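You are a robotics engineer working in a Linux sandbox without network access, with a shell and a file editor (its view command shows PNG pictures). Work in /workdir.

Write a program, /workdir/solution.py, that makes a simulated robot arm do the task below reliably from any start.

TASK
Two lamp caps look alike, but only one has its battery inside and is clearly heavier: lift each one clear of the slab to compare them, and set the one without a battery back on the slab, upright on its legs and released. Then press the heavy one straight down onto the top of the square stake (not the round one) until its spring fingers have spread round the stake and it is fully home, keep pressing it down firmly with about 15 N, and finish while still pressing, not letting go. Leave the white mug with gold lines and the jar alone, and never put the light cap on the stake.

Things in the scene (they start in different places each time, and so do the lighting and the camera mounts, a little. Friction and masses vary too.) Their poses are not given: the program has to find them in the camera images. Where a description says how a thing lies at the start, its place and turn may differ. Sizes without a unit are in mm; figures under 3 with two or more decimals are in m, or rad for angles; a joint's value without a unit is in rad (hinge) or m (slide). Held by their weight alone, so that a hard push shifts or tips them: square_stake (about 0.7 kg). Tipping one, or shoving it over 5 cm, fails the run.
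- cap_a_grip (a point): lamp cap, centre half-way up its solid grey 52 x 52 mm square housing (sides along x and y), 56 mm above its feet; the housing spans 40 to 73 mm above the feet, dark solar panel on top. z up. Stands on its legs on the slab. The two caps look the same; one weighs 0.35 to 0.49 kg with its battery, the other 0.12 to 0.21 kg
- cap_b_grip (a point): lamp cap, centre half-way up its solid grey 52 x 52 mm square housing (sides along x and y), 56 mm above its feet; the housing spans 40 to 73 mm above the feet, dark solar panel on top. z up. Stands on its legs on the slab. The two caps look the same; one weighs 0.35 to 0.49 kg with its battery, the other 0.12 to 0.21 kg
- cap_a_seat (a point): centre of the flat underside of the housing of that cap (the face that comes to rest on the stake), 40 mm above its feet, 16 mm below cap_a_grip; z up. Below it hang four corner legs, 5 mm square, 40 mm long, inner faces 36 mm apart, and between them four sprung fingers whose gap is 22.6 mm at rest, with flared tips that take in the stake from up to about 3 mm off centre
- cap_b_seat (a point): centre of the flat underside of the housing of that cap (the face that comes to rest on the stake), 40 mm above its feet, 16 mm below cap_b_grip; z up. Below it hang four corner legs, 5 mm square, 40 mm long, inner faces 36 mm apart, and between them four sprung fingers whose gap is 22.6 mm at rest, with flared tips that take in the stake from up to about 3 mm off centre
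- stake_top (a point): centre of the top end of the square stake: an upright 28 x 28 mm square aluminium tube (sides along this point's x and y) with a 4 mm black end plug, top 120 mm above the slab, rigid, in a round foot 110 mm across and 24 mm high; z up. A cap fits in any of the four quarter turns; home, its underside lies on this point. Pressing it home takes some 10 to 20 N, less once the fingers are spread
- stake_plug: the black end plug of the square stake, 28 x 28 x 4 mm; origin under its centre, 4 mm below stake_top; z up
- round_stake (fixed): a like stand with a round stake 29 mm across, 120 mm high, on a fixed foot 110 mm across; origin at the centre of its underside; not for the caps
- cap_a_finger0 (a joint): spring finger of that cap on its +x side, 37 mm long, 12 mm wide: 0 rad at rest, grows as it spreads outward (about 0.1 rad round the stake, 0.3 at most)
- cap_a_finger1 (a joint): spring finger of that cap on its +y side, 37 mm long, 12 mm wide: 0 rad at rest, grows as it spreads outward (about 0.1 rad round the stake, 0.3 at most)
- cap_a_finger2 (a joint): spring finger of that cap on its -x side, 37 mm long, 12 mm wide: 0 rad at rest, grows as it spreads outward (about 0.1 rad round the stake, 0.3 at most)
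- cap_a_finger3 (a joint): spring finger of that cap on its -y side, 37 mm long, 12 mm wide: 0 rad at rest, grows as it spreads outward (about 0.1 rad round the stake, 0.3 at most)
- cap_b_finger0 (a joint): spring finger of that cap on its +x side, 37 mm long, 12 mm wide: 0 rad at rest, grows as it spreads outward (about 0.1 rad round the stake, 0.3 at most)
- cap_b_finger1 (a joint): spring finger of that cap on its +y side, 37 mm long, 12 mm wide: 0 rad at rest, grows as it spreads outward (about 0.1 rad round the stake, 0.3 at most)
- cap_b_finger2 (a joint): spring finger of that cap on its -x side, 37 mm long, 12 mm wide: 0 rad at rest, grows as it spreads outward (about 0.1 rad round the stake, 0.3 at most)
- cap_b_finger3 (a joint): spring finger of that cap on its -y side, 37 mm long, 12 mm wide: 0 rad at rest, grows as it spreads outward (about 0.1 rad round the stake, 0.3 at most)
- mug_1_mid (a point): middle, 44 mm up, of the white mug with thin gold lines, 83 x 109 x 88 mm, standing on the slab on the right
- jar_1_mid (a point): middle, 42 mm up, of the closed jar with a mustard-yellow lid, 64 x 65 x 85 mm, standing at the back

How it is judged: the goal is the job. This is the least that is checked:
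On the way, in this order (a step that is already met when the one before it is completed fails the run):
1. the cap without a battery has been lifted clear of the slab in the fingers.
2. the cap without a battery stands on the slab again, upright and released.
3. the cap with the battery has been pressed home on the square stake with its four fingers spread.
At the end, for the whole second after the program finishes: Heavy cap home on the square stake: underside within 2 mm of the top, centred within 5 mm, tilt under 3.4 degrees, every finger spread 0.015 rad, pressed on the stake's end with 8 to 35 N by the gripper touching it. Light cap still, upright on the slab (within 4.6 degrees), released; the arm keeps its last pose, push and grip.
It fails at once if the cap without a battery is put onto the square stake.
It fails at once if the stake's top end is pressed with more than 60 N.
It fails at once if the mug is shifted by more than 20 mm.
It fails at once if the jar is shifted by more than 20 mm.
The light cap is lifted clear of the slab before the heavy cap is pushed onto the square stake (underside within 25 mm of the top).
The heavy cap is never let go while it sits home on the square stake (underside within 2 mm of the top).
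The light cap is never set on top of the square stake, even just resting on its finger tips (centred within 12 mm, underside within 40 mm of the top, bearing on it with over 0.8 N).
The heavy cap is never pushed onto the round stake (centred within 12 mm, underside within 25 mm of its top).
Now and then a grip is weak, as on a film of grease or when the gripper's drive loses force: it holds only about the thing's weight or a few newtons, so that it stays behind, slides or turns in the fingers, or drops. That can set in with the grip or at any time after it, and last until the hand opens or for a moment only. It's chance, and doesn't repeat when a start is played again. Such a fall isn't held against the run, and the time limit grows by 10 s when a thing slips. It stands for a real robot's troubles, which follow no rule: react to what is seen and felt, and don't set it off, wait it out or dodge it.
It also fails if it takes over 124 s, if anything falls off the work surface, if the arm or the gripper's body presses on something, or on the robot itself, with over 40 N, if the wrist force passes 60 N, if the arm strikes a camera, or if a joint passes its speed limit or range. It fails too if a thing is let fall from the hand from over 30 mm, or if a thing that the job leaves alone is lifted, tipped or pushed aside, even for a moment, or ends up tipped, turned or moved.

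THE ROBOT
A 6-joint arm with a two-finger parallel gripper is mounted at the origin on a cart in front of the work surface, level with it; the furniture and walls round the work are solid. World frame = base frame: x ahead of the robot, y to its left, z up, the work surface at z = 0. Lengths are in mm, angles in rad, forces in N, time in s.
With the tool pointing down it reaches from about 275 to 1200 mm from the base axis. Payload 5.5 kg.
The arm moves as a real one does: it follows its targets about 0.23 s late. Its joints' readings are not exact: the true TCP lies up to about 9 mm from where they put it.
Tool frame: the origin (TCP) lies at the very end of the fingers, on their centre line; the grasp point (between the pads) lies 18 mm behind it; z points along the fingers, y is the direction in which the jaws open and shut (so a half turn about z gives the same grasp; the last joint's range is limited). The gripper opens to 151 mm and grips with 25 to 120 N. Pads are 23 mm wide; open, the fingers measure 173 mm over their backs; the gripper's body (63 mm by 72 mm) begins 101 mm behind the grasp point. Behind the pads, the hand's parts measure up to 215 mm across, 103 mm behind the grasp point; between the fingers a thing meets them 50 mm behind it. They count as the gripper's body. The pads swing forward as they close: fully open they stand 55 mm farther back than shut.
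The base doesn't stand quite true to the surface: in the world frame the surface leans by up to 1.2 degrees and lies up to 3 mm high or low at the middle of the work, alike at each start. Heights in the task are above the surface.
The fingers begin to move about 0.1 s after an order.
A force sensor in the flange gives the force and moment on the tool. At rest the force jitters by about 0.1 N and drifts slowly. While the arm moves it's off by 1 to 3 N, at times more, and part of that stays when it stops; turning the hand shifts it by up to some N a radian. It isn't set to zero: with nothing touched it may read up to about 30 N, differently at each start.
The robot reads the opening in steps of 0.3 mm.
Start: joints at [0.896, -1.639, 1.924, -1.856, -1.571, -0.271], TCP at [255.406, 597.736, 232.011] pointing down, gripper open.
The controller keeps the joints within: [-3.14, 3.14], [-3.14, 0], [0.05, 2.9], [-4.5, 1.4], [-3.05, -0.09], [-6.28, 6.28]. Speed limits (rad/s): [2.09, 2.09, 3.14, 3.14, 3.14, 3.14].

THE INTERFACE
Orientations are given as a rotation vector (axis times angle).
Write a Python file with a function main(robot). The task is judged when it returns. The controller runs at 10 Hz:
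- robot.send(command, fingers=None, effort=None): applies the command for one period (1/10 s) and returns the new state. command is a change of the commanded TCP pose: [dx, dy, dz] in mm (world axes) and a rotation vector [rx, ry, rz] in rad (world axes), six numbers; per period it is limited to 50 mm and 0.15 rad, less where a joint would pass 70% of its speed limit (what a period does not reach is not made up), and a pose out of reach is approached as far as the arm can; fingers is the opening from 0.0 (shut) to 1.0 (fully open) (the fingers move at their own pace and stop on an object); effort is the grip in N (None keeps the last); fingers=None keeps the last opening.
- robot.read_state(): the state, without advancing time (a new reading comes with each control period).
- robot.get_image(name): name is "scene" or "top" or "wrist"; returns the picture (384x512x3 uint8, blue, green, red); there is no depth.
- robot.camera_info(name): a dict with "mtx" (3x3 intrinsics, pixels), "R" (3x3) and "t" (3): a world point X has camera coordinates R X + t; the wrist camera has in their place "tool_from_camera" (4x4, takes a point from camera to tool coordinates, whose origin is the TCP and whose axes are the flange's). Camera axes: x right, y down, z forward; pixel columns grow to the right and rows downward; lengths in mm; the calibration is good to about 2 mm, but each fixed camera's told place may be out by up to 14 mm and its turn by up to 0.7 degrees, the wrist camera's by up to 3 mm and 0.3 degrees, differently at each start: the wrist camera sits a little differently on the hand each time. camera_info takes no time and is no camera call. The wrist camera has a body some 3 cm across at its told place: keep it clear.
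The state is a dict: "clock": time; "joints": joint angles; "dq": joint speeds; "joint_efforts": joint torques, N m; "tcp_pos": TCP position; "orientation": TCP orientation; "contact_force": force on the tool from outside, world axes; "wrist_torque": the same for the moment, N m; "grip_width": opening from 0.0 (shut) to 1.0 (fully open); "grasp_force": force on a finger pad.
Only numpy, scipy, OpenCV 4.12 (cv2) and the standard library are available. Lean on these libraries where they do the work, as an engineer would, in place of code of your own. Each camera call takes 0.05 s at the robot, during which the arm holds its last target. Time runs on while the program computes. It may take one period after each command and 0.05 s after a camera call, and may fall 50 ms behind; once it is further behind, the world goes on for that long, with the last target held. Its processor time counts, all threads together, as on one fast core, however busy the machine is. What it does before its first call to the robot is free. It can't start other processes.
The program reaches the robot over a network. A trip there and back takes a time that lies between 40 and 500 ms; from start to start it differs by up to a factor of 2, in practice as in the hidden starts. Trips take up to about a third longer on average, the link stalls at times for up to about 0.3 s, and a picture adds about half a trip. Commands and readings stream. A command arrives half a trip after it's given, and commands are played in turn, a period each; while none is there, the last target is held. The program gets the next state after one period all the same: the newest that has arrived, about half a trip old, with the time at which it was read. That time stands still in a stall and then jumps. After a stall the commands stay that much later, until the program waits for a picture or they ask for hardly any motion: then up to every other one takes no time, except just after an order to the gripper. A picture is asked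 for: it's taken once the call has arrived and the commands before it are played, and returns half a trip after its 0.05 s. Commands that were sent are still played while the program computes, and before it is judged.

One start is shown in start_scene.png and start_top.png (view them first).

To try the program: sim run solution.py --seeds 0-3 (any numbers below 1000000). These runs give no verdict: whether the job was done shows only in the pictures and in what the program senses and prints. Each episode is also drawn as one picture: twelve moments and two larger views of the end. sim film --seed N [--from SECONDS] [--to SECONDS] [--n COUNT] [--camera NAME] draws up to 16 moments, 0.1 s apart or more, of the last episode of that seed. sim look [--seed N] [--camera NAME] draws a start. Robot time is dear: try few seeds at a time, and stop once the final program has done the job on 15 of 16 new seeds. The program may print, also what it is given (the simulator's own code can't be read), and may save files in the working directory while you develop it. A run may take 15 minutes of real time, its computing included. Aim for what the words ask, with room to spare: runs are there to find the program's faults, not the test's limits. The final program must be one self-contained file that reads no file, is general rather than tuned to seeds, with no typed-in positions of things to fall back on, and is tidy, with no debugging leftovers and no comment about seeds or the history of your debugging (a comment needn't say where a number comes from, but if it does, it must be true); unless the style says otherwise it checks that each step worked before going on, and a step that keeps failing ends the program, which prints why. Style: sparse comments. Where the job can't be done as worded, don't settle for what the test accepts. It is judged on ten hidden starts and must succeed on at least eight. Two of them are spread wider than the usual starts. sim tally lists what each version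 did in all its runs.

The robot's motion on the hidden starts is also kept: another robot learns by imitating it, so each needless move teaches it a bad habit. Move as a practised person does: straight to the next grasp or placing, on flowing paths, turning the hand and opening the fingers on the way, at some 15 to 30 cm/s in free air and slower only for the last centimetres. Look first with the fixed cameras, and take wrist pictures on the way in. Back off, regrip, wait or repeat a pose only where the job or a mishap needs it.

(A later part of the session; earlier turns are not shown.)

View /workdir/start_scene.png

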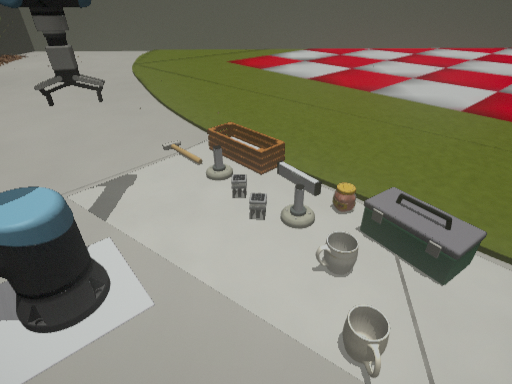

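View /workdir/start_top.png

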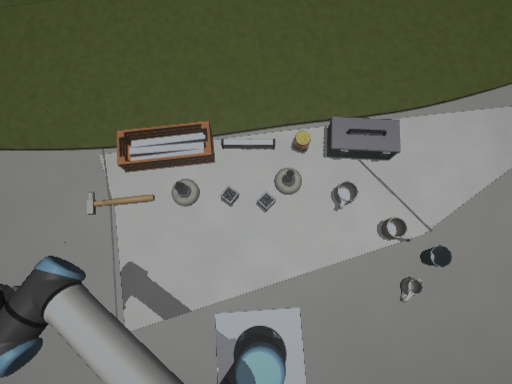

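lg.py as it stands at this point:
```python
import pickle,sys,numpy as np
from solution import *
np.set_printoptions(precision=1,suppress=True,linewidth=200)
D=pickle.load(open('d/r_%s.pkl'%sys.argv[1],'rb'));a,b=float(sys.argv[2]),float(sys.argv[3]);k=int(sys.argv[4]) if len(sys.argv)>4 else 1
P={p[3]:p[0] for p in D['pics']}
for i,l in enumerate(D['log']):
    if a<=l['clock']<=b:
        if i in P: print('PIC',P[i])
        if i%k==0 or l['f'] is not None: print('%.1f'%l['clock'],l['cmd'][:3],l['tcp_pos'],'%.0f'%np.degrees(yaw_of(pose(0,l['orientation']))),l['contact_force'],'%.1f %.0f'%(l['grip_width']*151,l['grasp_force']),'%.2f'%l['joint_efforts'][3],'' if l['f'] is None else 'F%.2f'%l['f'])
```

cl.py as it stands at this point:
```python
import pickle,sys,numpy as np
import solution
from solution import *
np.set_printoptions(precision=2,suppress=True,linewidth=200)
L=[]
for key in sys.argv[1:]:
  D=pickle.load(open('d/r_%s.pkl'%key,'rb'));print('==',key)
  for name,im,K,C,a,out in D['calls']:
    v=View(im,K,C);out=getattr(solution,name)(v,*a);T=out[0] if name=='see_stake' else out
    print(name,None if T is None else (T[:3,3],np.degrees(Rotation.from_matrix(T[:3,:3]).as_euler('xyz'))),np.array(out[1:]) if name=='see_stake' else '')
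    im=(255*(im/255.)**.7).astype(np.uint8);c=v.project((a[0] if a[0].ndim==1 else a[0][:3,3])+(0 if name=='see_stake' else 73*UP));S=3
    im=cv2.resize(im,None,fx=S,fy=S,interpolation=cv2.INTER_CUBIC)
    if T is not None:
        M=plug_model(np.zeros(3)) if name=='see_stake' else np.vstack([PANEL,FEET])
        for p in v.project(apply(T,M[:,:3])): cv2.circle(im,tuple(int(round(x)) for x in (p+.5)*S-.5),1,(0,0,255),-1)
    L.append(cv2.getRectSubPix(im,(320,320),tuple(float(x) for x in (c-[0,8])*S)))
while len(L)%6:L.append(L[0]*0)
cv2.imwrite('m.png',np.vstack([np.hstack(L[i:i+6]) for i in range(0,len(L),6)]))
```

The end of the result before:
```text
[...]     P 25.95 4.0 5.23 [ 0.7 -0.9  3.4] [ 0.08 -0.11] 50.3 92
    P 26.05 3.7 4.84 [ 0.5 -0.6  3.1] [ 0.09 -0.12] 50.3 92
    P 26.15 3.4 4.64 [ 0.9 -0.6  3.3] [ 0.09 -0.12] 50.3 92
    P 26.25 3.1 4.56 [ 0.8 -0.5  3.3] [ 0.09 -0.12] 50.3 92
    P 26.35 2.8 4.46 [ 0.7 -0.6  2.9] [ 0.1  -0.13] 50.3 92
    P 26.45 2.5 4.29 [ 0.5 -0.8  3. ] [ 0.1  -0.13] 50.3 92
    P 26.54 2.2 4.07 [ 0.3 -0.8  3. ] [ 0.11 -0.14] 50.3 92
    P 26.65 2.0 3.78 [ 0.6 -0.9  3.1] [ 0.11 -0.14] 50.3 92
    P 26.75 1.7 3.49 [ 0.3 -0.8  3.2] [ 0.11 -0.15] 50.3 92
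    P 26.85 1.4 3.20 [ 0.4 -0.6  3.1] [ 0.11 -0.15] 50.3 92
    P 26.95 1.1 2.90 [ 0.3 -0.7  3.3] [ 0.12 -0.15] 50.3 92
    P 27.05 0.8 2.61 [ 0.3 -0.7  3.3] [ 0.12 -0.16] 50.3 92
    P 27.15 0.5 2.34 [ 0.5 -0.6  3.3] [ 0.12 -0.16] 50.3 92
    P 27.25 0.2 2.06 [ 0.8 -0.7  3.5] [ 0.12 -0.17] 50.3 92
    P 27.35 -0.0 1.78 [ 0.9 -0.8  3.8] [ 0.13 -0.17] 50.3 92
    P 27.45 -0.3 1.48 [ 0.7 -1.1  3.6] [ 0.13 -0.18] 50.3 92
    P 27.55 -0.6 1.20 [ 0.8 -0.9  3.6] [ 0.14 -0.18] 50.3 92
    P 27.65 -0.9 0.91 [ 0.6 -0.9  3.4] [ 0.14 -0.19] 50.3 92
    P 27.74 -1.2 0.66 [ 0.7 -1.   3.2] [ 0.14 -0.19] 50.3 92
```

```bash
cd /workdir; grep -A200 '^seed 4: ' o.txt | sed -n '85,125p'; for s in 2 5; do grep -A300 "^seed $s: " o.txt | grep -m1 -B3 -A55 drop | awk 'NR%2==0'; done;  python3 lg.py 893227 0 35 2; python3 cl.py 893227 399900 89654
```

View /workdir/m.png

```text
    P 27.95 -1.7 0.39 [-3.3 -0.3 11.7] [ 0.14 -0.2 ] 50.3 93
    P 28.05 -1.7 0.33 [-5.   0.2 15.4] [ 0.12 -0.21] 50.3 94
    P 28.15 -1.8 0.29 [-6.4  1.  19. ] [ 0.09 -0.2 ] 50.3 94
    P 28.25 -1.8 0.24 [-7.4  0.9 22.3] [ 0.05 -0.2 ] 50.3 94
    P 28.35 -1.7 0.21 [-7.9  1.  24.7] [ 0.01 -0.19] 50.3 95
    P 28.45 -1.7 0.19 [-5.9  0.4 24. ] [-0.04 -0.19] 50.3 95
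    P 28.54 -1.6 0.18 [-2.9 -0.6 21.9] [-0.07 -0.18] 50.3 95
    P 28.65 -1.6 0.19 [ 1.4 -1.7 18.2] [-0.09 -0.19] 50.3 94
    P 28.75 -1.6 0.20 [ 4.7 -2.3 15.3] [-0.08 -0.2 ] 50.3 94
    P 28.85 -1.6 0.22 [ 5.6 -2.9 13.7] [-0.05 -0.21] 50.3 94
    P 28.95 -1.7 0.22 [ 5.3 -2.7 13.8] [-0.02 -0.23] 50.3 94
    P 29.05 -1.8 0.22 [ 5.2 -2.5 13.5] [ 0.01 -0.25] 50.3 94
    P 29.15 -1.8 0.22 [ 3.3 -1.5 15.2] [ 0.04 -0.26] 50.3 94
    P 29.25 -1.9 0.20 [-0.1 -0.7 18.4] [ 0.06 -0.27] 50.3 94
    P 29.35 -1.9 0.18 [-3.1  0.1 21.5] [ 0.06 -0.27] 50.3 94
    P 29.45 -1.9 0.17 [-5.   0.6 24. ] [ 0.04 -0.27] 50.3 95
    P 29.55 -1.8 0.16 [-6.4  0.9 25.7] [ 0.01 -0.27] 50.3 95
    P 29.65 -1.7 0.15 [-6.4  1.1 25.8] [-0.02 -0.26] 50.3 95
    P 29.75 -1.6 0.15 [-4.6  0.2 24.2] [-0.06 -0.26] 50.3 95
    P 29.85 -1.6 0.16 [-1.5 -0.4 21.3] [-0.09 -0.26] 50.3 94
    P 29.95 -1.6 0.18 [ 1.9 -1.5 17.9] [-0.1  -0.26] 50.3 94
    P 30.05 -1.6 0.20 [ 4.5 -2.1 14.9] [-0.09 -0.27] 50.3 94
    P 30.15 -1.6 0.21 [ 5.6 -2.1 13.5] [-0.06 -0.28] 50.3 94
    P 30.25 -1.7 0.22 [ 5.8 -2.1 12.7] [-0.03 -0.29] 50.3 94
    P 30.35 -1.8 0.22 [ 4.9 -1.8 13.4] [ 0.01 -0.31] 50.3 93
    P 30.45 -1.8 0.21 [ 2.2 -0.9 15.8] [ 0.04 -0.32] 50.3 94
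    P 30.55 -1.9 0.19 [-1.4  0.2 19.4] [ 0.05 -0.32] 50.3 94
    P 30.65 -1.9 0.18 [-4.3  1.1 22.5] [ 0.04 -0.32] 50.3 95
    P 30.75 -1.8 0.17 [-6.4  1.7 25.2] [ 0.01 -0.31] 50.3 95
    P 30.85 -1.7 0.15 [-7.5  2.  26.5] [-0.02 -0.3 ] 50.3 95
    P 30.95 -1.7 0.15 [-6.8  1.9 26.5] [-0.07 -0.29] 50.3 95
    P 31.05 -1.6 0.15 [-4.5  0.9 24. ] [-0.11 -0.28] 50.3 95
    P 31.15 -1.5 0.16 [-1.1  0.  20.7] [-0.14 -0.27] 50.3 94
    P 31.25 -1.5 0.18 [ 3.  -1.2 16.7] [-0.14 -0.27] 50.3 94
    P 31.35 -1.5 0.20 [ 5.4 -1.8 13.9] [-0.13 -0.28] 50.3 94
    P 31.45 -1.6 0.22 [ 5.5 -1.8 12.8] [-0.09 -0.29] 50.3 93
    P 31.55 -1.7 0.23 [ 5.6 -2.  12.3] [-0.06 -0.3 ] 50.3 93
    P 31.65 -1.7 0.23 [ 4.  -1.3 13.9] [-0.03 -0.31] 50.3 93
    P 31.75 -1.8 0.21 [ 0.6 -0.7 16.8] [-0.   -0.32] 50.3 94
    P 31.85 -1.8 0.19 [-3.2  0.4 20.9] [ 0.   -0.33] 50.3 94
    P 31.95 -1.8 0.18 [-5.9  1.  24. ] [-0.02 -0.32] 50.3 95
    P 21.78 26.0 29.01 [-0.1  0.7  9.1] [-0.04  0.09] 50.3 92
    drop 12.460169702247725 29.604806143741698 28.428255153239107
    P 22.08 23.4 27.19 [0.8 0.4 3.4] [-0.04  0.1 ] 50.3 92
    P 22.28 17.9 26.30 [0.2 0.8 3.9] [-0.03  0.1 ] 50.3 92
    P 22.48 11.6 24.70 [-0.2  0.5  3.5] [-0.03  0.11] 50.3 92
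    P 22.68 7.5 20.60 [-0.2  1.   3.4] [-0.03  0.11] 50.3 92
    P 22.88 6.9 14.90 [-0.1  0.5  3.1] [-0.03  0.12] 50.3 92
    P 23.08 6.9 9.98 [0.  0.6 2.7] [-0.04  0.13] 50.3 92
    P 23.28 6.6 7.77 [-0.3  0.6  3.2] [-0.04  0.14] 50.3 92
    P 23.48 6.0 7.25 [-0.3  0.5  3. ] [-0.04  0.15] 50.3 91
    P 23.68 5.4 7.01 [-0.2  0.5  3.2] [-0.04  0.15] 50.3 91
    P 23.88 4.8 6.53 [-0.1  0.4  3.4] [-0.04  0.16] 50.3 91
    P 24.08 4.2 5.95 [0.  0.6 3.4] [-0.05  0.16] 50.3 91
    P 24.24 3.6 5.48 [0.2 0.6 3.2] [-0.04  0.17] 50.3 91
    P 24.48 3.0 4.76 [-0.   0.4  3.2] [-0.04  0.18] 50.3 91
    P 24.68 2.4 4.16 [0.1 0.3 3. ] [-0.04  0.18] 50.3 91
    P 24.88 1.8 3.56 [0.  0.4 3.2] [-0.04  0.18] 50.3 91
    P 25.08 1.2 3.03 [-1.2  0.7  6.1] [-0.04  0.18] 50.3 92
    P 25.28 0.8 2.88 [-4.6  1.8 13.5] [-0.07  0.2 ] 50.3 92
    P 25.48 0.7 2.76 [-7.   2.8 20.4] [-0.13  0.22] 50.3 93
    P 25.68 0.8 2.68 [-6.5  2.3 23.3] [-0.22  0.26] 50.3 93
    P 25.88 0.9 2.65 [-0.   0.1 18.7] [-0.28  0.28] 50.3 93
    P 26.08 0.8 2.66 [ 4.4 -1.8 14.5] [-0.26  0.27] 50.3 93
    P 26.28 0.7 2.66 [ 4.5 -1.6 13.7] [-0.2   0.25] 50.3 93
    P 26.48 0.6 2.65 [ 0.1 -0.3 18.3] [-0.16  0.23] 50.3 93
    P 26.68 0.6 2.63 [-4.8  0.8 23.5] [-0.18  0.23] 50.3 93
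    P 26.88 0.7 2.61 [-5.8  0.9 25.1] [-0.24  0.25] 50.3 93
    P 27.08 0.8 2.61 [-1.4 -0.2 20.8] [-0.3   0.26] 50.3 93
    P 27.28 0.8 2.64 [ 4.6 -1.9 14.7] [-0.3   0.25] 50.3 93
    P 28.54 24.2 27.04 [-0.2  1.1  7.7] [-0.07  0.08] 50.3 84
    drop 12.524855872253754 28.139993656028345 26.21346103466113
    P 28.85 21.5 25.16 [0.4 0.9 3.5] [-0.07  0.1 ] 50.3 84
    P 29.05 15.8 24.22 [-0.6  0.9  3.5] [-0.07  0.11] 50.3 84
    P 29.24 9.5 22.38 [-0.4  1.4  3.6] [-0.08  0.12] 50.3 84
    P 29.45 5.3 17.68 [-0.4  0.7  3.2] [-0.09  0.13] 50.3 84
    P 29.65 4.7 11.82 [-0.5  0.8  3. ] [-0.09  0.14] 50.3 84
    P 29.85 4.7 7.21 [-0.5  0.2  3.1] [-0.1   0.15] 50.3 84
    P 30.05 4.4 5.38 [-0.   0.4  3.2] [-0.1   0.15] 50.3 84
    P 30.25 3.8 4.98 [0.  0.4 2.9] [-0.1   0.16] 50.3 84
    P 30.45 3.2 4.71 [-0.   0.9  3.3] [-0.11  0.17] 50.3 84
    P 30.65 2.6 4.20 [0.  0.7 3.1] [-0.11  0.18] 50.3 84
    P 30.85 2.0 3.61 [-0.1  0.7  3. ] [-0.1   0.18] 50.3 84
    P 31.04 1.4 3.04 [0.1 0.7 2.7] [-0.11  0.19] 50.3 84
    P 31.25 0.8 2.41 [-0.3  0.6  3. ] [-0.11  0.2 ] 50.3 84
    P 31.45 0.2 1.82 [-0.2  0.4  3. ] [-0.11  0.21] 50.3 84
    P 31.65 -0.4 1.38 [-2.8  0.4  8.4] [-0.11  0.21] 50.3 84
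    P 31.84 -0.8 1.26 [-5.7  0.6 16. ] [-0.16  0.22] 50.3 85
    P 32.05 -0.8 1.17 [-8.4  0.7 23.5] [-0.23  0.22] 50.3 85
    P 32.25 -0.7 1.11 [-4.7  0.7 22.9] [-0.33  0.23] 50.3 86
    P 32.45 -0.6 1.12 [ 2.9  0.4 16.3] [-0.37  0.24] 50.3 85
    P 32.65 -0.7 1.12 [ 4.6 -0.2 14. ] [-0.32  0.24] 50.3 85
    P 32.85 -0.8 1.12 [ 2.2 -0.  15.7] [-0.27  0.24] 50.3 85
    P 33.05 -0.8 1.10 [-3.3  0.  21.4] [-0.26  0.24] 50.3 85
    P 33.25 -0.8 1.09 [-5.7  0.  24.5] [-0.31  0.24] 50.3 85
    P 33.45 -0.6 1.09 [-2.5 -0.1 21.5] [-0.37  0.24] 50.3 85
    P 33.65 -0.6 1.11 [ 3.5 -0.3 15.5] [-0.38  0.24] 50.3 85
    P 33.85 -0.7 1.13 [ 5.4 -0.3 13.3] [-0.33  0.23] 50.3 85
    P 34.05 -0.8 1.12 [ 1.2 -0.2 17.4] [-0.28  0.23] 50.3 85
PIC top
0.4 [ 1.2 -2.5 -0.4] [255.4 597.7 232. ] 67 [8.2 0.  0.6] 151.1 0 -4.51 F0.56
0.6 [  6.  -12.1  -2. ] [255.5 597.6 232. ] 67 [8.2 0.1 1. ] 149.7 0 -4.43 
0.8 [ 10.4 -21.1  -3.5] [258.3 592.  231.1] 66 [ 8.1  1.1 -0.2] 123.1 0 -4.48 
1.0 [ 10.7 -21.8  -3.6] [268.6 571.7 227.8] 65 [7.7 1.4 0.3] 85.3 0 -4.46 
1.2 [ 10.7 -21.8  -3.6] [286.6 536.2 222.1] 63 [ 8.  -0.2  0.3] 83.9 0 -4.47 
1.4 [ 10.7 -21.8  -3.6] [306.6 496.1 215.5] 60 [ 8.8 -0.2  0.5] 83.9 0 -4.49 
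1.6 [ 10.7 -21.8  -3.6] [328.  453.  208.3] 57 [ 8.2 -0.2  1.1] 83.9 0 -4.50 
1.8 [ 10.7 -21.8  -3.6] [349.4 409.6 201.1] 54 [ 8.6 -0.4  0.2] 83.9 0 -4.51 
2.0 [ 10.7 -21.8  -3.6] [370.9 366.1 193.8] 50 [8.2 0.5 1. ] 83.9 0 -4.53 
2.2 [ 10.5 -21.4  -3.5] [393.2 320.9 186.3] 47 [ 8.8 -0.6  0.6] 83.9 0 -4.55 
2.4 [  7.9 -16.   -2.6] [413.7 279.3 179.3] 44 [ 8.2 -1.2  1.8] 83.9 0 -4.54 
2.6 [  5.  -10.2  -1.7] [435.  235.9 172.1] 41 [ 9.8 -1.1 -0.8] 83.9 0 -4.48 
2.8 [ 2.  -4.1 -0.7] [450.8 203.2 166.7] 39 [ 9.  -1.   0.2] 83.9 0 -4.42 
PIC wrist
3.3 [ 1.7  2.2 -0.4] [469.2 164.3 160.3] 36 [ 8.3 -1.3 -0.1] 83.9 0 -4.44 F0.56
3.5 [  3.4   4.3 -12.7] [470. 163. 160.] 36 [ 8.4 -0.7  0.5] 83.9 0 -4.55 
3.7 [  0.8   1.  -22.3] [473.4 166.6 156.9] 35 [ 8.9 -0.9  2. ] 83.9 0 -4.91 
3.9 [  0.    0.  -15.7] [479.  173.  137.9] 33 [ 9.2 -0.6  1.9] 83.9 0 -4.88 
4.1 [ 0.   0.  -8.7] [482.2 176.7 100.8] 32 [ 9.4 -1.1 -0.4] 83.9 0 -4.38 
4.3 [ 0.   0.  -1.8] [482.5 177.6  68.4] 31 [ 8.7 -1.8 -0.4] 83.9 0 -4.20 
4.5 [0. 0. 0.] [482.3 177.8  48.6] 31 [ 8.3 -1.  -0.6] 83.9 0 -4.14 
4.6 [0. 0. 0.] [482.2 177.8  43.1] 31 [ 8.5 -0.6 -0. ] 83.9 0 -4.18 F0.00
4.7 [0. 0. 0.] [482.2 177.8  40.1] 31 [ 8.7 -0.9  0.2] 83.9 0 -4.32 
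4.9 [0. 0. 0.] [482.2 177.8  38.2] 31 [ 8.7 -1.   0.2] 65.8 0 -4.44 
5.1 [0.  0.  2.7] [482.7 177.8  38.2] 31 [ 8.4 -0.6  6.8] 51.4 36 -3.89 
5.3 [0.  0.  9.5] [482.4 177.9  38.1] 31 [ 9.6 -0.8 -1.4] 51.1 38 -4.10 
5.5 [0.  0.  4.9] [481.8 177.8  43.5] 31 [ 9.3 -1.2 -5.2] 51.1 39 -4.62 
5.7 [0. 0. 0.] [482.  177.8  57.6] 31 [ 8.7 -0.8 -3.4] 51.1 39 -5.05 
PIC wrist
6.3 [0. 0. 0.] [481.9 177.8  72.1] 31 [ 9.  -0.9 -3.7] 51.1 39 -5.00 
6.5 [0. 0. 0.] [481.9 177.8  72.4] 31 [ 9.  -1.  -3.8] 51.1 39 -4.95 
6.7 [0. 0. 0.] [481.9 177.8  72.4] 31 [ 8.9 -1.  -3.6] 51.1 39 -4.95 
6.9 [ 0.   0.  -7.3] [481.9 177.8  72.4] 31 [ 8.9 -0.9 -3.7] 51.1 39 -4.96 
7.0 [ 0.   0.  -7.3] [482.  177.8  71.1] 31 [ 9.  -1.2 -3. ] 51.1 39 -5.22 
7.3 [ 0.   0.  -1.5] [482.1 177.8  60.3] 31 [ 8.8 -1.3 -3.7] 51.1 39 -5.01 
7.5 [0. 0. 0.] [481.9 177.8  47.6] 31 [ 8.5 -1.  -3.9] 51.1 39 -4.76 
7.5 [0. 0. 0.] [481.8 177.8  43.5] 31 [ 9.  -1.3 -4.4] 51.1 39 -4.77 F0.56
7.7 [0. 0. 0.] [482.9 177.8  42.4] 31 [-0.3 -0.4 29.9] 51.1 42 -4.42 
PIC wrist
8.2 [0.  0.  2.8] [482.2 177.8  39.9] 31 [ 8.9 -1.1  0.3] 83.9 0 -4.47 F0.56
8.4 [ 0.   0.  13.9] [482.2 177.8  40. ] 31 [ 8.8 -1.2  0.2] 83.9 0 -4.36 
8.6 [ 0.3 -1.4 24.2] [482.  177.8  46.2] 31 [ 9.1 -1.1 -0.7] 83.9 0 -4.07 
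8.8 [  3.2 -16.   17.5] [482.4 177.6  69.3] 31 [ 8.2 -0.9 -0.8] 83.9 0 -4.07 
9.0 [  4.7 -23.5   2.2] [484.1 172.9 107. ] 32 [10.2 -0.6  0.3] 83.9 0 -4.68 
9.2 [  4.8 -23.6   0. ] [489.7 147.3 142.9] 35 [ 9.1 -0.2  1.4] 83.9 0 -5.06 
9.4 [  4.8 -23.6   0. ] [497.5 108.2 156.1] 39 [ 7.6 -0.1  1.1] 83.9 0 -4.76 
9.6 [  4.8 -23.6   0. ] [506.7  62.4 159.3] 43 [ 8.6 -1.1  1.3] 83.9 0 -4.58 
9.8 [  4.8 -23.6   0. ] [516.1  15.5 159.9] 46 [ 8.4 -0.1  0.7] 83.9 0 -4.51 
10.0 [  4.1 -20.5   0. ] [525.6 -31.7 160.1] 50 [ 8.8 -0.6 -0.6] 83.9 0 -4.49 
10.2 [  2.9 -14.2   0. ] [535.  -78.6 160.1] 54 [ 8.  -0.5  0.2] 83.9 0 -4.43 
10.4 [ 1.6 -7.8  0. ] [ 543.4 -122.1  160.1] 58 [ 8.4 -0.   0.2] 83.9 0 -4.37 
10.6 [ 0.4 -1.9  0. ] [ 549.3 -152.8  160.1] 61 [ 9.  -0.5 -0.1] 83.9 0 -4.35 
PIC wrist
11.0 [-0.8 -2.5 -0.1] [ 554.4 -180.2  160. ] 63 [ 8.8 -0.5  0.2] 83.9 0 -4.41 F0.56
11.1 [-2.4 -7.3 -0.9] [ 554.6 -181.3  160. ] 63 [ 8.6 -0.3  0.3] 83.9 0 -4.44 
11.3 [ -3.8 -11.7 -13. ] [ 554.3 -183.3  159.9] 63 [ 8.4  0.1 -0.2] 83.9 0 -4.51 
11.5 [ -0.8  -2.4 -20. ] [ 551.1 -193.9  157.1] 63 [8.5 0.4 1.2] 83.9 0 -4.86 
11.7 [  0.   0. -14.] [ 545.7 -212.   137.8] 62 [ 8.  -0.8  1.5] 83.9 0 -4.73 
11.9 [ 0.   0.  -7.8] [ 542.2 -222.2  102.5] 61 [ 9.1 -0.9  0.3] 83.9 0 -4.34 
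12.1 [ 0.   0.  -1.6] [ 541.2 -224.4   73.9] 61 [ 8.1 -0.6  0.4] 83.9 0 -4.22 
12.3 [0. 0. 0.] [ 540.8 -224.7   54.6] 61 [ 7.8 -0.3  0.2] 83.9 0 -4.18 
12.4 [0. 0. 0.] [ 540.7 -224.7   49.1] 61 [ 8.6 -0.6  0.3] 83.9 0 -4.23 F0.00
12.5 [0. 0. 0.] [ 540.7 -224.7   46.6] 61 [ 8.4 -0.3  0.3] 83.9 0 -4.32 
12.7 [0. 0. 0.] [ 540.7 -224.8   44.8] 61 [ 8.2 -0.4  0.1] 68.3 0 -4.42 
12.9 [0.  0.  2.7] [ 541.1 -225.1   44.9] 61 [7.9 0.3 6. ] 51.1 37 -3.90 
13.1 [0.  0.  9.5] [ 540.8 -224.8   44.6] 61 [ 8.5 -0.4 -0.3] 52.0 9 -4.28 
13.3 [ 0.   0.  -6.3] [ 540.6 -224.7   49.4] 61 [ 8.2 -0.7 -1. ] 52.0 6 -4.13 
13.5 [ 0.   0.  -3.8] [ 540.9 -224.9   59.4] 61 [8.5 0.  0.5] 52.0 6 -5.02 
13.7 [0. 0. 0.] [ 540.8 -224.9   55.3] 61 [ 8.1 -0.3  1.2] 52.0 8 -4.50 
13.9 [0. 0. 0.] [ 540.8 -224.9   48. ] 61 [ 8.9 -0.6  0.9] 52.0 9 -3.94 F0.56
14.1 [0. 0. 0.] [ 540.8 -224.9   45.6] 61 [ 8.6 -0.4  1. ] 52.5 0 -4.04 
PIC wrist
14.5 [0. 0. 0.] [ 540.7 -224.8   44.9] 61 [ 8.6 -0.1  0.2] 83.9 0 -4.45 F0.00
14.6 [0. 0. 0.] [ 540.7 -224.8   44.9] 61 [ 8.4 -0.3  0.5] 83.9 0 -4.46 
14.8 [0. 0. 0.] [ 540.7 -224.8   44.9] 61 [ 8.1 -0.3  0.2] 65.8 0 -4.46 
15.0 [0.  0.  2.7] [ 541.  -225.    45.2] 61 [ 8.5 -0.3  3.7] 51.1 37 -3.83 
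15.2 [0.  0.  9.5] [ 541.  -225.    45.3] 61 [ 8.7 -0.6  0.6] 51.1 37 -3.92 
15.4 [0.  0.  4.9] [ 540.5 -224.6   50.2] 61 [ 8.6 -0.3 -2. ] 51.1 37 -4.43 
15.6 [0. 0. 0.] [ 540.7 -224.7   64.3] 61 [ 9.2 -0.2 -1. ] 51.1 37 -4.72 
PIC wrist
16.1 [0. 0. 0.] [ 540.6 -224.7   79.4] 61 [ 8.4 -0.5 -1.6] 51.1 37 -4.70 
16.4 [0. 0. 0.] [ 540.6 -224.7   79.7] 61 [ 8.5 -0.4 -1.5] 51.1 37 -4.65 
16.6 [0. 0. 0.] [ 540.6 -224.7   79.7] 61 [ 8.3 -0.6 -1.5] 51.1 37 -4.64 
16.8 [ 0.   0.  -7.7] [ 540.6 -224.7   79.7] 61 [ 8.3 -0.6 -1.5] 51.1 37 -4.63 
16.9 [ 0.   0.  -7.7] [ 540.7 -224.8   78.6] 61 [ 8.1  0.  -0.5] 51.1 37 -4.88 
17.2 [ 0.   0.  -1.5] [ 540.8 -224.8   67.7] 61 [ 8.7 -0.1 -1.6] 51.1 37 -4.70 
17.4 [0. 0. 0.] [ 540.6 -224.7   54.2] 61 [ 8.5 -0.4 -1.5] 51.1 37 -4.45 
17.5 [0. 0. 0.] [ 540.5 -224.6   49.4] 61 [ 8.5 -0.7 -1.9] 51.1 37 -4.46 F0.56
17.6 [0. 0. 0.] [ 540.5 -224.6   47.2] 61 [ 8.4 -0.5 -1.6] 51.1 37 -4.52 
PIC wrist
18.1 [0. 0. 3.] [ 540.7 -224.8   45.4] 61 [ 8.7 -0.3  0.7] 83.9 0 -4.46 F0.56
18.3 [ 0.   0.  14.9] [ 540.7 -224.8   45.5] 61 [ 8.7 -0.3  0.4] 83.9 0 -4.35 
18.5 [-0.5  3.6 25.1] [ 540.5 -224.7   52.2] 61 [ 8.7 -0.4 -0.3] 83.9 0 -4.07 
18.7 [-2.9 20.6 14. ] [ 540.8 -224.5   77. ] 61 [ 7.8 -0.3 -1.2] 83.9 0 -4.03 
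18.9 [-3.5 25.   0.3] [ 540.2 -216.2  117.6] 60 [ 9.2 -1.6  0.7] 83.9 0 -4.48 
19.1 [-3.5 25.1  0. ] [ 536.4 -186.2  147.3] 57 [ 8.5 -1.4  1. ] 83.9 0 -4.81 
19.3 [-3.5 25.1  0. ] [ 530.  -140.4  157.6] 54 [ 8.3 -1.3  0.8] 83.9 0 -4.61 
19.5 [-3.5 25.1  0. ] [523.1 -91.1 159.7] 51 [ 9.1 -1.5 -0.4] 83.9 0 -4.51 
19.7 [-3.5 25.1  0. ] [516.1 -41.1 160. ] 47 [ 9.1 -0.1  0.8] 83.9 0 -4.51 
19.9 [-3.5 25.1 -0.1] [509.1   8.9 160.1] 44 [ 8.2 -0.4  0.3] 83.9 0 -4.52 
20.1 [ -3.1  22.2 -11.2] [501.9  59.8 160. ] 40 [ 8.7 -1.5 -0.3] 83.9 0 -4.55 
20.3 [ -0.8   5.4 -22.4] [495.5 106.8 158.5] 37 [ 8.5 -1.1  0.4] 83.9 0 -4.89 
20.5 [  0.    0.  -16.1] [489.5 150.1 141.5] 34 [ 8.4 -0.2  2.1] 83.9 0 -5.02 
20.7 [ 0.   0.  -8.9] [486.1 171.9 106. ] 32 [ 8.1 -1.2  0.3] 83.9 0 -4.44 
20.9 [ 0.   0.  -2.3] [484.7 177.6  72.3] 31 [ 9.  -0.7  0.2] 83.9 0 -4.19 
21.1 [0. 0. 0.] [484.1 178.7  50.4] 31 [ 8.1 -1.2  0. ] 83.9 0 -4.16 
21.2 [0. 0. 0.] [484.  178.8  44.4] 31 [ 9.3 -0.7  0.1] 83.9 0 -4.16 F0.00
21.3 [0. 0. 0.] [483.9 178.9  41.2] 31 [ 8.5 -1.1  0.4] 83.9 0 -4.29 
21.5 [0. 0. 0.] [483.9 179.   39. ] 31 [ 9.2 -1.2  0. ] 68.3 0 -4.44 
21.7 [0. 0. 3.] [484.7 179.   39.2] 31 [ 7.4 -0.7 10.8] 50.3 82 -3.75 
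21.9 [ 0.   0.  14.7] [484.7 179.   39.2] 31 [ 9.1 -1.   6.7] 50.3 82 -3.51 
22.1 [ 0.   0.  25.4] [483.4 178.9  43.8] 31 [ 8.9 -1.1 -5.5] 50.3 84 -4.52 
22.3 [ 1.8 -9.6 23.6] [483.6 178.9  66.6] 31 [ 8.3 -0.7 -4.7] 50.3 83 -4.53 
22.5 [  4.7 -24.4   6.4] [484.8 177.6 109.9] 31 [ 8.2  0.  -3.3] 50.3 83 -4.99 
22.7 [  4.8 -25.3  -0.4] [488.2 162.7 152.1] 31 [ 8.7 -0.4 -1.4] 50.3 83 -5.56 
22.9 [  4.8 -25.3  -0.4] [495.5 125.  175.7] 31 [ 8.1 -0.3 -2.9] 50.3 83 -5.39 
23.1 [  4.8 -25.2  -0.4] [504.4  77.3 181.2] 31 [ 8.  -0.3 -3.7] 50.3 83 -5.11 
23.3 [  3.7 -19.1  -0.3] [514.   27.4 181.5] 31 [ 9.3 -0.9 -3.7] 50.3 83 -5.01 
23.5 [  2.3 -12.2  -0.2] [523.6 -23.6 180.9] 31 [ 9.  -1.6 -3.9] 50.3 83 -4.87 
23.7 [ 1.  -5.1 -0.1] [530.8 -63.  180.3] 31 [ 8.8 -2.  -3.6] 50.3 83 -4.80 
23.9 [0. 0. 0.] [536.1 -92.8 179.8] 31 [ 9.6 -0.7 -3.3] 50.3 83 -4.76 
PIC wrist
24.4 [0.5 2.9 0. ] [ 539.5 -112.6  179.4] 31 [ 8.7 -0.8 -3.8] 50.3 83 -4.92 
24.6 [ 2.2 14.4  0. ] [ 539.6 -112.7  179.4] 31 [ 8.7 -1.  -3.7] 50.3 83 -4.89 
24.8 [ 3.9 24.9  0. ] [ 540.6 -106.8  179.4] 31 [ 8.7 -2.3 -3.8] 50.3 83 -4.83 
25.0 [ 3.9 25.4  0. ] [544.7 -82.1 179.4] 31 [ 8.7 -1.7 -3.3] 50.3 83 -4.87 
25.2 [ 3.9 25.2  0. ] [551.3 -42.2 179.4] 31 [ 8.8 -1.7 -3.5] 50.3 83 -4.93 
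25.4 [ 3.  19.1  0. ] [559.1   6.4 179.4] 31 [ 9.  -0.5 -3.8] 50.3 83 -4.96 
25.6 [ 1.9 12.1  0. ] [566.9  57.  179.5] 31 [ 9.2 -1.4 -3.4] 50.3 83 -4.94 
25.8 [0.8 5.2 0. ] [572.8  97.3 179.5] 31 [ 9.8 -0.6 -3.7] 50.3 83 -4.92 
26.0 [0. 0. 0.] [576.6 124.1 179.5] 31 [ 8.9 -0.  -4.5] 50.3 83 -4.92 
PIC wrist
26.6 [-0. -0.  0.] [579.3 144.  179.4] 31 [ 8.9 -1.4 -3.8] 50.3 83 -4.95 
26.8 [0. 0. 0.] [579.3 144.2 179.4] 31 [ 9.1 -1.1 -3.8] 50.3 83 -4.95 
PIC wrist
27.4 [0. 0. 0.] [579.3 144.3 179.4] 31 [ 9.  -1.4 -4. ] 50.3 83 -4.96 
== 893227
see_standing_cap (array([482.23, 177.81,   1.76]), array([-0.  , -0.01, 31.22])) 
see_held_cap (array([482.64, 178.2 ,  28.08]), array([ 0.06,  0.27, 31.34])) 
see_standing_cap (array([483.94, 178.96,   2.46]), array([-0.04, -0.03, 31.01])) 
see_standing_cap (array([ 540.71, -224.78,    8.37]), array([ -0.  ,  -0.  , -28.78])) 
see_stake (array([558.63, -86.89, 128.37]), array([0., 0., 0.])) [0.16 0.25]
see_standing_cap (array([ 540.27, -223.73,    8.77]), array([ -0.04,  -0.02, -28.79])) 
see_held_cap (array([ 540.32, -225.27,   38.63]), array([ 0.02,  1.12, 61.27])) 
see_standing_cap (array([ 540.47, -223.59,    9.47]), array([ -0.08,  -0.01, -28.78])) 
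see_held_cap (array([ 539.5 , -110.65,  143.76]), array([ 0.  ,  0.17, 31.07])) 
see_stake (array([560.23, -86.89, 129.47]), array([0., 0., 0.])) [0.2  0.37]
see_held_cap (array([579.49, 141.92, 143.72]), array([ 0.  ,  0.12, 31.02])) 
see_stake (array([603.82, 174.03, 125.49]), array([-0.  ,  0.  , 14.17])) [ 0.11 -0.02]
see_held_cap (array([579.81, 144.37, 143.77]), array([ 0.02,  0.14, 31.04])) 
see_stake (array([603.9 , 173.57, 125.02]), array([-0., -0., 11.])) [0.17 0.07]
see_held_cap (array([579.74, 144.31, 143.74]), array([ 0.04,  0.19, 30.97])) 
see_stake (array([603.87, 173.56, 125.03]), array([-0.  , -0.  , 10.85])) [0.17 0.08]
== 399900
see_standing_cap (array([491.69, 190.31,  -0.58]), array([  0.01,  -0.02, -46.9 ])) 
see_stake (array([628.29, 166.11, 119.42]), array([0., 0., 0.])) [0.15 0.63]
see_held_cap (array([492.45, 190.31,  30.91]), array([-0.04,  0.25, 43.06])) 
see_standing_cap (array([491.82, 191.35,   2.17]), array([ -0.02,  -0.01, -46.83])) 
see_standing_cap (array([ 512.77, -154.68,    3.53]), array([  0.  ,  -0.02, -42.4 ])) 
see_stake (array([674.83, -95.49, 125.26]), array([-0.  , -0.  , 13.28])) [0.63 0.33]
see_held_cap (array([ 513.1 , -154.26,   35.64]), array([-0.  ,  0.73, 47.52])) 
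see_held_cap (array([ 632.22, -118.09,  147.29]), array([-0.03,  0.68, 13.7 ])) 
see_stake (array([674.15, -93.72, 125.05]), array([-0.  , -0.  , 12.65])) [0.54 0.32]
see_held_cap (array([670.95, -92.3 ,  85.94]), array([-0.03,  0.62, 12.67])) 
== 89654
see_standing_cap (array([510.62,  83.39,   1.44]), array([-0.03, -0.01, 40.72])) 
see_stake (array([534.12, 306.49, 121.44]), array([0., 0., 0.])) [0.18 0.46]
see_held_cap (array([509.93,  83.06,  30.82]), array([ 0.01,  0.52, 40.95])) 
see_standing_cap (array([509.95,  83.61,   1.69]), array([ 0.  ,  0.02, 40.95])) 
see_standing_cap (array([ 389.89, -229.84,    4.92]), array([-0.  ,  0.01, 25.65])) 
see_stake (array([650.68, -61.39, 121.97]), array([ 0.  , -0.01, 13.64])) [0.69 0.45]
see_held_cap (array([ 389.8 , -229.74,   33.9 ]), array([  0.11,   1.85, 115.91])) 
see_held_cap (array([ 670.67, -103.71,  143.57]), array([  0.18,   1.88, 103.64])) 
see_stake (array([652.26, -62.33, 124.4 ]), array([-0.  ,  0.  , 12.76])) [0.56 0.34]
see_held_cap (array([649.89, -61.78,  83.15]), array([  0.25,   1.52, 102.75]))
```

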